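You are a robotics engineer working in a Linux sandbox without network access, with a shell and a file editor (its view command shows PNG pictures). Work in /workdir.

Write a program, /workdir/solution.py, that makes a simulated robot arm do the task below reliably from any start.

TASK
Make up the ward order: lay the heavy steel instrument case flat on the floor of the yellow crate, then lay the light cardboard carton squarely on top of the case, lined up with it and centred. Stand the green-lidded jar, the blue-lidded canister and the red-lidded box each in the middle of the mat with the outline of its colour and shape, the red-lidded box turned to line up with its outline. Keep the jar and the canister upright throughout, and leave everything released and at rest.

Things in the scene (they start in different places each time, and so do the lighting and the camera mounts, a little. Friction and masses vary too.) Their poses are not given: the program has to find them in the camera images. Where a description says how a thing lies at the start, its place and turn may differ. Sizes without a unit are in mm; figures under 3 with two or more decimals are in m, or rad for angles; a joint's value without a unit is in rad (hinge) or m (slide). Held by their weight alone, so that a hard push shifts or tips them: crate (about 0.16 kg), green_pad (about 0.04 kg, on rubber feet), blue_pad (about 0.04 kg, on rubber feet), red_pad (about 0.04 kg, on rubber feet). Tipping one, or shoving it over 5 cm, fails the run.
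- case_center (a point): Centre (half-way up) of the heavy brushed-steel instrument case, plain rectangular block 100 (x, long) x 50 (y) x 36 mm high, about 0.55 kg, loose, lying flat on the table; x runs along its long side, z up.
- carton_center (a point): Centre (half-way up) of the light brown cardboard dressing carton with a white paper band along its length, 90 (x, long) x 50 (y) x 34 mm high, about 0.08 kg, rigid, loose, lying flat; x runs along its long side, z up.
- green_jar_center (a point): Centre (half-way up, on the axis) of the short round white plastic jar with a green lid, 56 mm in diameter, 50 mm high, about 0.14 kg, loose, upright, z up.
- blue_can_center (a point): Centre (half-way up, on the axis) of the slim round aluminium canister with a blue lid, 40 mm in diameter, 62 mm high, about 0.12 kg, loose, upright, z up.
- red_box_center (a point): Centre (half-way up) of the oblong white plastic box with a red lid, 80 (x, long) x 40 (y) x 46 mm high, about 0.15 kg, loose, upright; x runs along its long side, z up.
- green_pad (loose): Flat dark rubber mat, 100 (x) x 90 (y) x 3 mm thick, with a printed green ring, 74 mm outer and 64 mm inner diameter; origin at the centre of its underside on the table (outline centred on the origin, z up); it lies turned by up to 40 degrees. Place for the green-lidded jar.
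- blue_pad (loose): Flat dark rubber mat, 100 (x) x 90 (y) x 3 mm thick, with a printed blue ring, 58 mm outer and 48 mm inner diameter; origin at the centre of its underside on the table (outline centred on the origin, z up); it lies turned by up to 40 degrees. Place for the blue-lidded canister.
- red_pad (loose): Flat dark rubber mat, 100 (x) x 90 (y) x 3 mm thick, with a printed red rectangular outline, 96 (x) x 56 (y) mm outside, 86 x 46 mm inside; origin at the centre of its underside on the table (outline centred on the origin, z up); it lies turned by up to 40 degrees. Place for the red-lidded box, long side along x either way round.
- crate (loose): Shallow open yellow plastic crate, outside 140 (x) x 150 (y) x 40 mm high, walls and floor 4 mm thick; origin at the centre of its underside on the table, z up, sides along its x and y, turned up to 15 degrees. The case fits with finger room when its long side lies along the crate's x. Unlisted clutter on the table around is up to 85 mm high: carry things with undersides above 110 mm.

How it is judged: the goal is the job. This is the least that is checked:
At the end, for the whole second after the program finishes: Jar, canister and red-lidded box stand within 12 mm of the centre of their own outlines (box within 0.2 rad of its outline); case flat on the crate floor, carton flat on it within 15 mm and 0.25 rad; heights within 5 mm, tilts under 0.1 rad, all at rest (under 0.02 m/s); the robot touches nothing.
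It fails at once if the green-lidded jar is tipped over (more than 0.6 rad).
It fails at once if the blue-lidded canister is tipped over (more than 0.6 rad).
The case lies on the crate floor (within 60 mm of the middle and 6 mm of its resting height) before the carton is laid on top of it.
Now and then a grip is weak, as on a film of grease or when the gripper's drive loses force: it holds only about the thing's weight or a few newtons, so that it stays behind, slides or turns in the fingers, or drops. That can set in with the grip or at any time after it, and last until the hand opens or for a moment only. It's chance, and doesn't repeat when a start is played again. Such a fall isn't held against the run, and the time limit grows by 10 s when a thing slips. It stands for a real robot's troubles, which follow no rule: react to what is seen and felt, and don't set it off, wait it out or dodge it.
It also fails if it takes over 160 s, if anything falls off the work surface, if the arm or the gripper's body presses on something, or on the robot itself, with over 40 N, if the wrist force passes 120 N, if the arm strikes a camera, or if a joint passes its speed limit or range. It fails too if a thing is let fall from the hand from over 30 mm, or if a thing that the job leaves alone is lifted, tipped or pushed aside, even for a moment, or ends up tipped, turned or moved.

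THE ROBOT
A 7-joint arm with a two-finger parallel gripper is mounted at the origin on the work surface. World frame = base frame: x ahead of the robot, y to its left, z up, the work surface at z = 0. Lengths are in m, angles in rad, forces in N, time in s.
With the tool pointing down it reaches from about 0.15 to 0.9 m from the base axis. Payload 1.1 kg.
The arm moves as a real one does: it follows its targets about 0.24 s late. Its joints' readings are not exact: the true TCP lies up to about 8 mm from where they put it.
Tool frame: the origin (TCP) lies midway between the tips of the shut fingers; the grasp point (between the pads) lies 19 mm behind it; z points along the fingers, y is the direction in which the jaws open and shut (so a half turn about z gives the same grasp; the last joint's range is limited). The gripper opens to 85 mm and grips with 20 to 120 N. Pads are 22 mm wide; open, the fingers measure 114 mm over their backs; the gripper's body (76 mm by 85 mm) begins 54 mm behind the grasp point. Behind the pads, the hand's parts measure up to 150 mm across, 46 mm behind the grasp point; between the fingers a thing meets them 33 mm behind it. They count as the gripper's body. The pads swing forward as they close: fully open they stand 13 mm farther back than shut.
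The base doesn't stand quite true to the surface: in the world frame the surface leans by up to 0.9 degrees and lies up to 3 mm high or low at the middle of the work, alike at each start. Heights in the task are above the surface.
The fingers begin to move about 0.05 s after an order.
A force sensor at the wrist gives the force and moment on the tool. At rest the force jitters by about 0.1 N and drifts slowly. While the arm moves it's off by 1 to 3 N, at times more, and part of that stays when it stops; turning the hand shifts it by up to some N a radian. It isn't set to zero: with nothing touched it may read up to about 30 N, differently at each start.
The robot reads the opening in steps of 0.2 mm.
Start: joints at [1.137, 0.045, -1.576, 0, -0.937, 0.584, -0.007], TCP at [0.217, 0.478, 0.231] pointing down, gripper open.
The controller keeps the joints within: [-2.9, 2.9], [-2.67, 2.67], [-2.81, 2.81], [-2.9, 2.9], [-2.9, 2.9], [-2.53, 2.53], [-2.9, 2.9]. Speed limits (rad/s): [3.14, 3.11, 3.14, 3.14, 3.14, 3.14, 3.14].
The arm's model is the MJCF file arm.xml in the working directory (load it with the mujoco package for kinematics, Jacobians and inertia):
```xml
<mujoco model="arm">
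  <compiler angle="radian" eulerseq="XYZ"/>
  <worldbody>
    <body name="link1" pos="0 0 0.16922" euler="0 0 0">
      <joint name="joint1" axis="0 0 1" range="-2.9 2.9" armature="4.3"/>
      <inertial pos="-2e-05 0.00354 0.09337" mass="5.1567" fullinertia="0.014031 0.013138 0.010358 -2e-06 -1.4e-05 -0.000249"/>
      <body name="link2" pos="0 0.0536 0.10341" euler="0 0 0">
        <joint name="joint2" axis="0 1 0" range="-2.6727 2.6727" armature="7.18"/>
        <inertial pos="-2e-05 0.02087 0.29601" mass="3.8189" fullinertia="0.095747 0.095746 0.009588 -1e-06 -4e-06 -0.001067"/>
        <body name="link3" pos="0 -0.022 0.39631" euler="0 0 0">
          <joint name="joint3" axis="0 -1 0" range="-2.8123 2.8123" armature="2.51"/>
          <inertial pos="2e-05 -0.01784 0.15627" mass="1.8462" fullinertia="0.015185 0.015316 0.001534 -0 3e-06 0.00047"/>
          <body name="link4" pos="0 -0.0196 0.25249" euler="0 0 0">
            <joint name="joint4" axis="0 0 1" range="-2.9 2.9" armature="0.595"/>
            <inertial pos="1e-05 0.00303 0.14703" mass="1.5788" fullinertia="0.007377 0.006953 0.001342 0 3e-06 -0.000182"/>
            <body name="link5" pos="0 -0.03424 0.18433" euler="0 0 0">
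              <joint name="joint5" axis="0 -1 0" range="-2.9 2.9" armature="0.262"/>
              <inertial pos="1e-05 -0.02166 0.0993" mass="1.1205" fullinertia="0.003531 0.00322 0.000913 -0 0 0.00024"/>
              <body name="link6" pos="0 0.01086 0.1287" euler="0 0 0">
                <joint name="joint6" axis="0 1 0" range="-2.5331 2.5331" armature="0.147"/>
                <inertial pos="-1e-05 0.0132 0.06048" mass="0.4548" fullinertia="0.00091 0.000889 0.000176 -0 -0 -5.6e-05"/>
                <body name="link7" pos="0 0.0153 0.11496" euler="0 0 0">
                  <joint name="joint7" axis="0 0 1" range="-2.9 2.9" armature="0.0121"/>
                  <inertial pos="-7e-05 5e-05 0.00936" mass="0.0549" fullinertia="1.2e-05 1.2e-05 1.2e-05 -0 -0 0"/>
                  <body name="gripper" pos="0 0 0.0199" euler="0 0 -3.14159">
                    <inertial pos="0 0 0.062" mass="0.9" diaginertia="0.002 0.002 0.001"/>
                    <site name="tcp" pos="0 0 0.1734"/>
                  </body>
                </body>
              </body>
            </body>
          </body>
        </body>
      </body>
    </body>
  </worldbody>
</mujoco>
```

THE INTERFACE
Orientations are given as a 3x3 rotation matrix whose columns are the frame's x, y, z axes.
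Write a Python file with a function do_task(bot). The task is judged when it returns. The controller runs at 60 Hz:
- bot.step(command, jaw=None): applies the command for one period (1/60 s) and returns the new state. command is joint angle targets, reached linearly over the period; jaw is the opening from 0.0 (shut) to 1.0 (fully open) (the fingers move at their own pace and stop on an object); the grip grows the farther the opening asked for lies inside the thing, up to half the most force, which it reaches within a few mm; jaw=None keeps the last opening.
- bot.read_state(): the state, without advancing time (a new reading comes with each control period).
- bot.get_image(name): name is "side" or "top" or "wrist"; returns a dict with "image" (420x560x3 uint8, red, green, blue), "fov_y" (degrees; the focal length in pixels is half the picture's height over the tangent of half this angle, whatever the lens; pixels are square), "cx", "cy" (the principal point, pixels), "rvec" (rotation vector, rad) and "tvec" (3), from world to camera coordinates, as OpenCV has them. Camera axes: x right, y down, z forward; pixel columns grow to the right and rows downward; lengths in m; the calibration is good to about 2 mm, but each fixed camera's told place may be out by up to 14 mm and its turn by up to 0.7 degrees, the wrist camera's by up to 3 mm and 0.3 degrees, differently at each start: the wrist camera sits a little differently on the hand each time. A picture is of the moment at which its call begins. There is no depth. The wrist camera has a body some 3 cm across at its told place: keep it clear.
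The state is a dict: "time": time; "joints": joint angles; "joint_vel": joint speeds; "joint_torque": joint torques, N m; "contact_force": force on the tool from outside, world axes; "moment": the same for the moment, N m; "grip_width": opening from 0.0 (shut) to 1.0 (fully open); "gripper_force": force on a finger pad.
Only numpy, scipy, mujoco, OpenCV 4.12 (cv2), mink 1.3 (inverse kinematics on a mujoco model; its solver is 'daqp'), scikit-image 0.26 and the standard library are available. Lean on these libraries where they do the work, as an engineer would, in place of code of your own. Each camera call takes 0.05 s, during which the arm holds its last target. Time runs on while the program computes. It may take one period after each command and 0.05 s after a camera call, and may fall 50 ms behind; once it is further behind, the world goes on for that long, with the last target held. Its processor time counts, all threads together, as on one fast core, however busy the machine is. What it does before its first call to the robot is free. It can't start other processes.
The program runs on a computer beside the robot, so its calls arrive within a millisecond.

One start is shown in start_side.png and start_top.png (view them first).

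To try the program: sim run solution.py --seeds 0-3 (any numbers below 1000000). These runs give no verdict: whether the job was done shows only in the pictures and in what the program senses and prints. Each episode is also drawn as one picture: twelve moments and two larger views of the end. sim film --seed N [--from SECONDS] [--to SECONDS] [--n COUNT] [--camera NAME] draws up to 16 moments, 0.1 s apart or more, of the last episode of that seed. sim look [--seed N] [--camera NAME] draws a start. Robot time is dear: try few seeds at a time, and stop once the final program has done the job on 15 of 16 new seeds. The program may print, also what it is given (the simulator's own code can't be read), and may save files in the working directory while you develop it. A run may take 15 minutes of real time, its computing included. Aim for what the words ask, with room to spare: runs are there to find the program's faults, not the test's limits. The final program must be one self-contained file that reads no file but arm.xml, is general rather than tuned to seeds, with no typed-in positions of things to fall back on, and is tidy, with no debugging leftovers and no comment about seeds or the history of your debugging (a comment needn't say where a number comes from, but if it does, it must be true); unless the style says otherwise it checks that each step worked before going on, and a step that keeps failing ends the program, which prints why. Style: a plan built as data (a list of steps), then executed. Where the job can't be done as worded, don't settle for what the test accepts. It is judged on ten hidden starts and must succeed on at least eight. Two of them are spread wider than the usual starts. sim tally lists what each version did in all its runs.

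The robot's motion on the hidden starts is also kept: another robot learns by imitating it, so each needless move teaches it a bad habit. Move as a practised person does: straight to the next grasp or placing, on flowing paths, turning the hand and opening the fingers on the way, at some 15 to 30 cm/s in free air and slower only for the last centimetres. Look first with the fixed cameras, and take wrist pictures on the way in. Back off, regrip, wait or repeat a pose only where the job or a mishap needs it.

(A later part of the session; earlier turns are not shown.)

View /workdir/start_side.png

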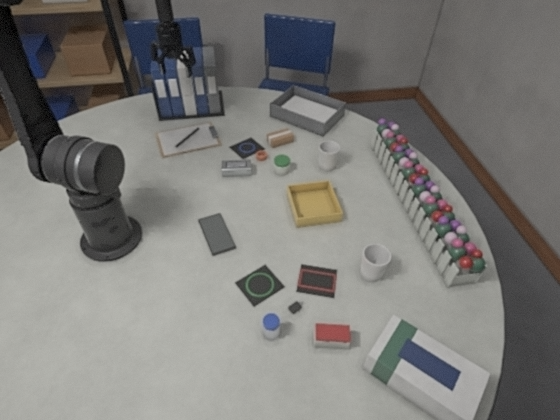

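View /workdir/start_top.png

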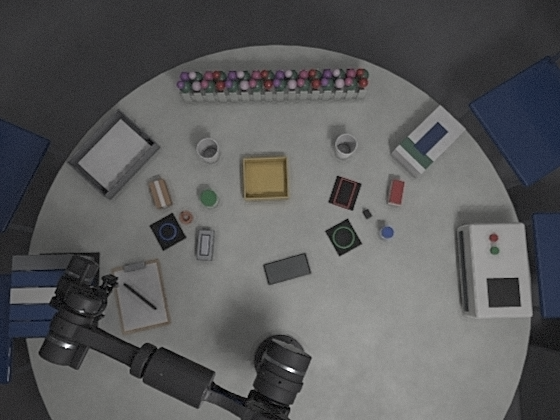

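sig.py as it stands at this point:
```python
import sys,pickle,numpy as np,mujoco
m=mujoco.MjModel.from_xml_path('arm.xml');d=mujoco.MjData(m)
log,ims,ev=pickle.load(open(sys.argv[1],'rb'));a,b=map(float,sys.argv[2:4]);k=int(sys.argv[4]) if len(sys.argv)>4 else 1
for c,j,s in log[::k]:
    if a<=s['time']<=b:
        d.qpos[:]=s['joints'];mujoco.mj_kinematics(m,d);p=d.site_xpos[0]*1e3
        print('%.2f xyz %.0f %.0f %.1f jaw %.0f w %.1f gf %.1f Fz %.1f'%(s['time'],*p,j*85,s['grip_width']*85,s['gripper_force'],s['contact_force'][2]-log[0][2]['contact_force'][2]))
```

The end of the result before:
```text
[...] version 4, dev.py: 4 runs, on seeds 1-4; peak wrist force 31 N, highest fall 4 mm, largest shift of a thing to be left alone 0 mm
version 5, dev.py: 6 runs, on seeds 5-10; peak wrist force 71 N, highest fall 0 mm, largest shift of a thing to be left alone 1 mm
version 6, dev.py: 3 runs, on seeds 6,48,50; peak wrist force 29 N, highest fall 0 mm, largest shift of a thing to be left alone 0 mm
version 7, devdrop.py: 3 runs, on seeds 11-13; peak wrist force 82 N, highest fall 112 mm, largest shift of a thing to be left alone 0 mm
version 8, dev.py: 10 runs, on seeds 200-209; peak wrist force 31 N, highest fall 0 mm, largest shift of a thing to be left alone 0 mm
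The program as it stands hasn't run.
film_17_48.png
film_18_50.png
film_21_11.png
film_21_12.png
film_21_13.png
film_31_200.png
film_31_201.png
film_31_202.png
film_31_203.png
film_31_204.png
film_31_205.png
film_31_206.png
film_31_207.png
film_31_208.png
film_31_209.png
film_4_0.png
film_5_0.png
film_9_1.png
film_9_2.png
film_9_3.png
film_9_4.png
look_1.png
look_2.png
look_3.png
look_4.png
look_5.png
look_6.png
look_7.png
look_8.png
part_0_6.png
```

View /workdir/pics/film_31_207.png

```bash
cd /workdir && python sig.py data/run_125396884513.pkl 15.6 19.5 4; grep -n "self.image\|^import\|^from" p_*.py; awk 'length>120{print FILENAME": "FNR}' solution.py; python -m pyflakes solution.py 2>&1 | head
```

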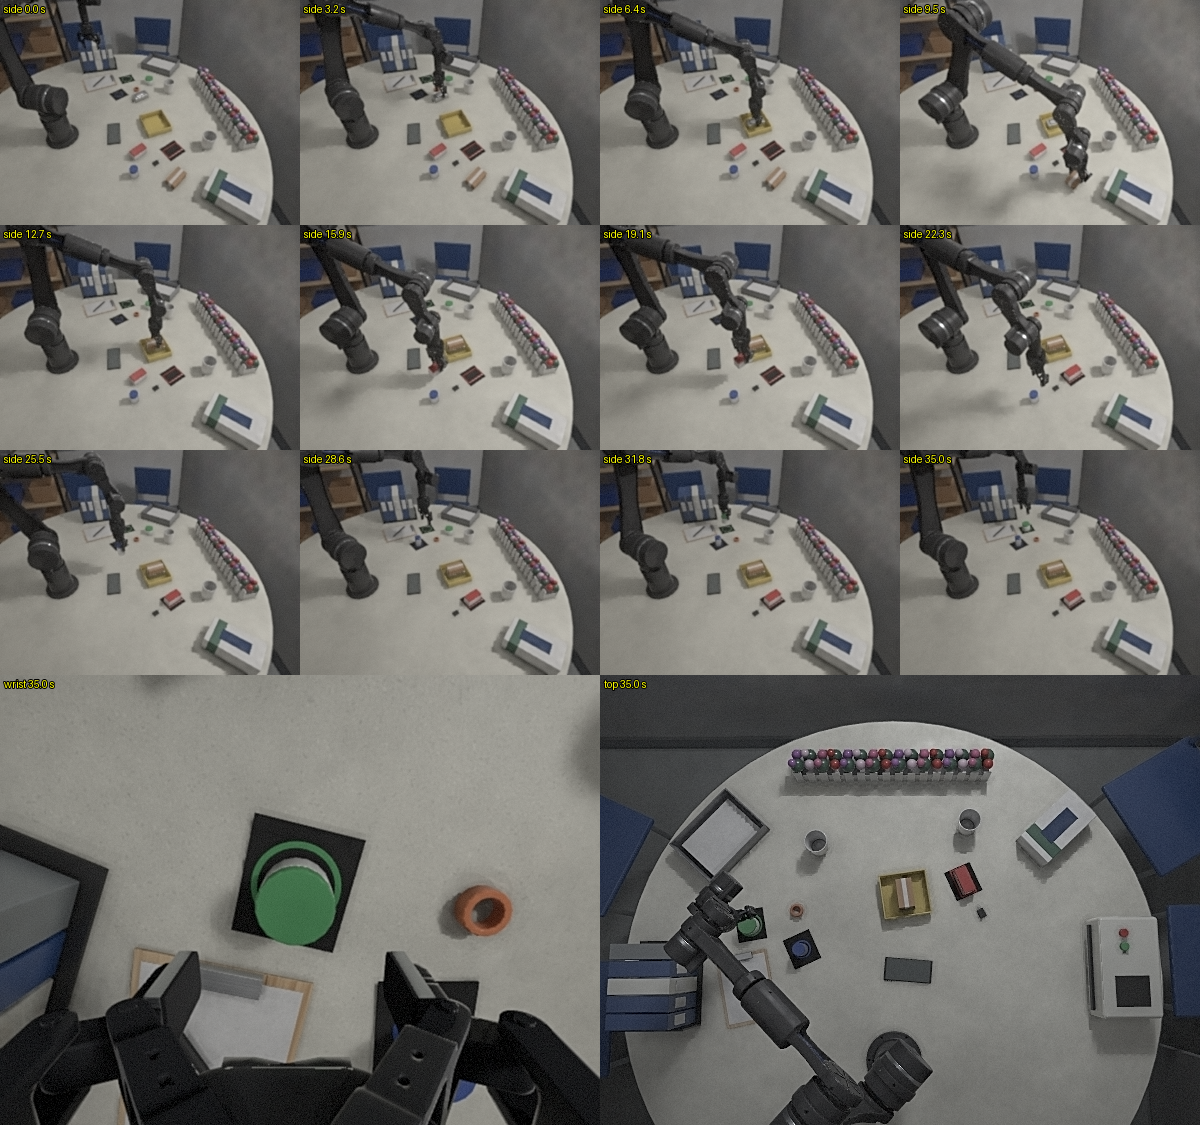

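```text
15.65 xyz 373 -202 19.0 jaw 28 w 39.1 gf 60.3 Fz -2.8
15.72 xyz 374 -202 31.7 jaw 28 w 39.1 gf 60.3 Fz -2.4
15.78 xyz 376 -203 47.6 jaw 28 w 39.1 gf 60.3 Fz -2.2
15.85 xyz 377 -204 64.2 jaw 28 w 39.1 gf 60.3 Fz -2.0
15.97 xyz 378 -205 93.3 jaw 28 w 39.5 gf 26.6 Fz -1.2
16.03 xyz 380 -206 108.2 jaw 28 w 39.5 gf 12.7 Fz 2.1
16.10 xyz 386 -208 113.5 jaw 28 w 38.8 gf 66.4 Fz -1.4
16.17 xyz 390 -207 109.2 jaw 28 w 38.8 gf 66.7 Fz -1.7
16.23 xyz 392 -206 102.3 jaw 28 w 38.8 gf 66.8 Fz -2.8
16.30 xyz 393 -206 98.3 jaw 28 w 38.8 gf 66.8 Fz -2.3
16.37 xyz 393 -206 96.5 jaw 28 w 38.8 gf 66.8 Fz -2.0
16.43 xyz 389 -205 94.3 jaw 28 w 38.8 gf 66.8 Fz -2.0
16.50 xyz 384 -204 92.3 jaw 28 w 38.8 gf 66.8 Fz -1.4
16.57 xyz 381 -204 89.1 jaw 28 w 38.8 gf 66.8 Fz -0.9
16.63 xyz 380 -204 83.8 jaw 28 w 38.8 gf 66.8 Fz -0.9
16.70 xyz 381 -205 74.7 jaw 28 w 38.8 gf 66.8 Fz -1.1
16.77 xyz 380 -205 62.2 jaw 28 w 38.8 gf 66.8 Fz -0.9
16.83 xyz 379 -205 49.1 jaw 28 w 38.8 gf 66.8 Fz -1.5
16.90 xyz 378 -204 38.1 jaw 28 w 38.8 gf 66.8 Fz -2.1
16.97 xyz 377 -204 30.0 jaw 28 w 38.8 gf 66.8 Fz -2.3
17.03 xyz 377 -204 25.0 jaw 28 w 38.8 gf 66.8 Fz -2.4
17.10 xyz 378 -204 22.2 jaw 28 w 38.8 gf 66.8 Fz -1.8
17.17 xyz 378 -204 20.7 jaw 28 w 38.8 gf 66.8 Fz -2.0
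17.23 xyz 378 -205 19.4 jaw 28 w 38.8 gf 66.8 Fz -1.7
17.30 xyz 379 -205 18.0 jaw 28 w 38.8 gf 66.8 Fz -1.8
17.37 xyz 378 -205 16.5 jaw 28 w 38.8 gf 66.8 Fz -1.9
17.43 xyz 378 -205 15.1 jaw 28 w 38.8 gf 66.8 Fz -1.9
17.50 xyz 378 -205 13.7 jaw 28 w 38.8 gf 68.2 Fz 8.1
17.57 xyz 379 -205 13.3 jaw 62 w 38.8 gf 70.6 Fz 27.5
17.63 xyz 379 -205 12.4 jaw 62 w 47.0 gf 0.0 Fz -0.6
17.75 xyz 379 -205 12.3 jaw 62 w 61.7 gf 0.0 Fz 0.2
17.82 xyz 379 -205 12.3 jaw 62 w 62.0 gf 0.0 Fz 0.1
17.88 xyz 378 -205 12.2 jaw 62 w 62.0 gf 0.0 Fz 0.3
17.95 xyz 378 -204 11.2 jaw 28 w 62.0 gf 0.0 Fz 0.1
18.02 xyz 377 -204 9.9 jaw 28 w 58.5 gf 0.0 Fz 0.0
18.08 xyz 377 -204 9.2 jaw 28 w 48.9 gf 0.0 Fz 0.0
18.15 xyz 377 -204 9.1 jaw 28 w 39.3 gf 43.5 Fz 45.0
18.22 xyz 378 -205 9.2 jaw 28 w 39.1 gf 62.8 Fz 25.5
18.28 xyz 378 -205 9.2 jaw 28 w 39.1 gf 62.8 Fz 26.3
18.35 xyz 378 -205 9.3 jaw 28 w 39.1 gf 61.8 Fz 17.3
18.42 xyz 377 -204 10.2 jaw 28 w 39.1 gf 60.4 Fz -2.5
18.48 xyz 374 -203 14.6 jaw 28 w 39.1 gf 60.4 Fz -3.1
18.55 xyz 373 -202 24.8 jaw 28 w 39.1 gf 60.4 Fz -3.1
18.62 xyz 375 -203 39.7 jaw 28 w 39.1 gf 60.4 Fz -2.1
18.68 xyz 377 -204 56.2 jaw 28 w 39.1 gf 60.4 Fz -2.2
18.80 xyz 378 -205 85.3 jaw 28 w 39.1 gf 60.4 Fz -1.9
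18.87 xyz 379 -205 101.3 jaw 28 w 39.1 gf 60.4 Fz -1.4
18.93 xyz 382 -207 115.2 jaw 28 w 39.1 gf 60.4 Fz -1.7
19.00 xyz 389 -208 126.9 jaw 28 w 39.1 gf 60.4 Fz -0.7
19.07 xyz 399 -209 136.3 jaw 28 w 39.1 gf 60.4 Fz -0.8
19.13 xyz 412 -210 142.0 jaw 28 w 39.1 gf 60.4 Fz -1.1
19.20 xyz 427 -212 144.7 jaw 28 w 39.1 gf 60.4 Fz -2.2
19.32 xyz 459 -215 146.2 jaw 28 w 39.1 gf 60.4 Fz -1.4
19.38 xyz 477 -217 146.2 jaw 28 w 39.1 gf 60.4 Fz -2.0
19.45 xyz 494 -219 146.1 jaw 28 w 39.1 gf 60.4 Fz -1.3
p_head.py:7:from collections import deque
p_head.py:8:from copy import copy
p_head.py:9:from dataclasses import dataclass, field
p_head.py:10:from itertools import permutations, product
p_head.py:12:import cv2
p_head.py:13:import mink
p_head.py:14:import mujoco
p_head.py:15:import numpy as np
p_head.py:16:from scipy.spatial import cKDTree
p_head.py:17:from scipy.spatial.transform import Rotation
p_vision.py:139:        self.image = shot["image"]
p_vision.py:140:        self.focal = self.image.shape[0] / 2 / np.tan(np.radians(shot["fov_y"]) / 2)
p_vision.py:144:        self.clear = np.zeros(self.image.shape[:2], np.uint8)
```

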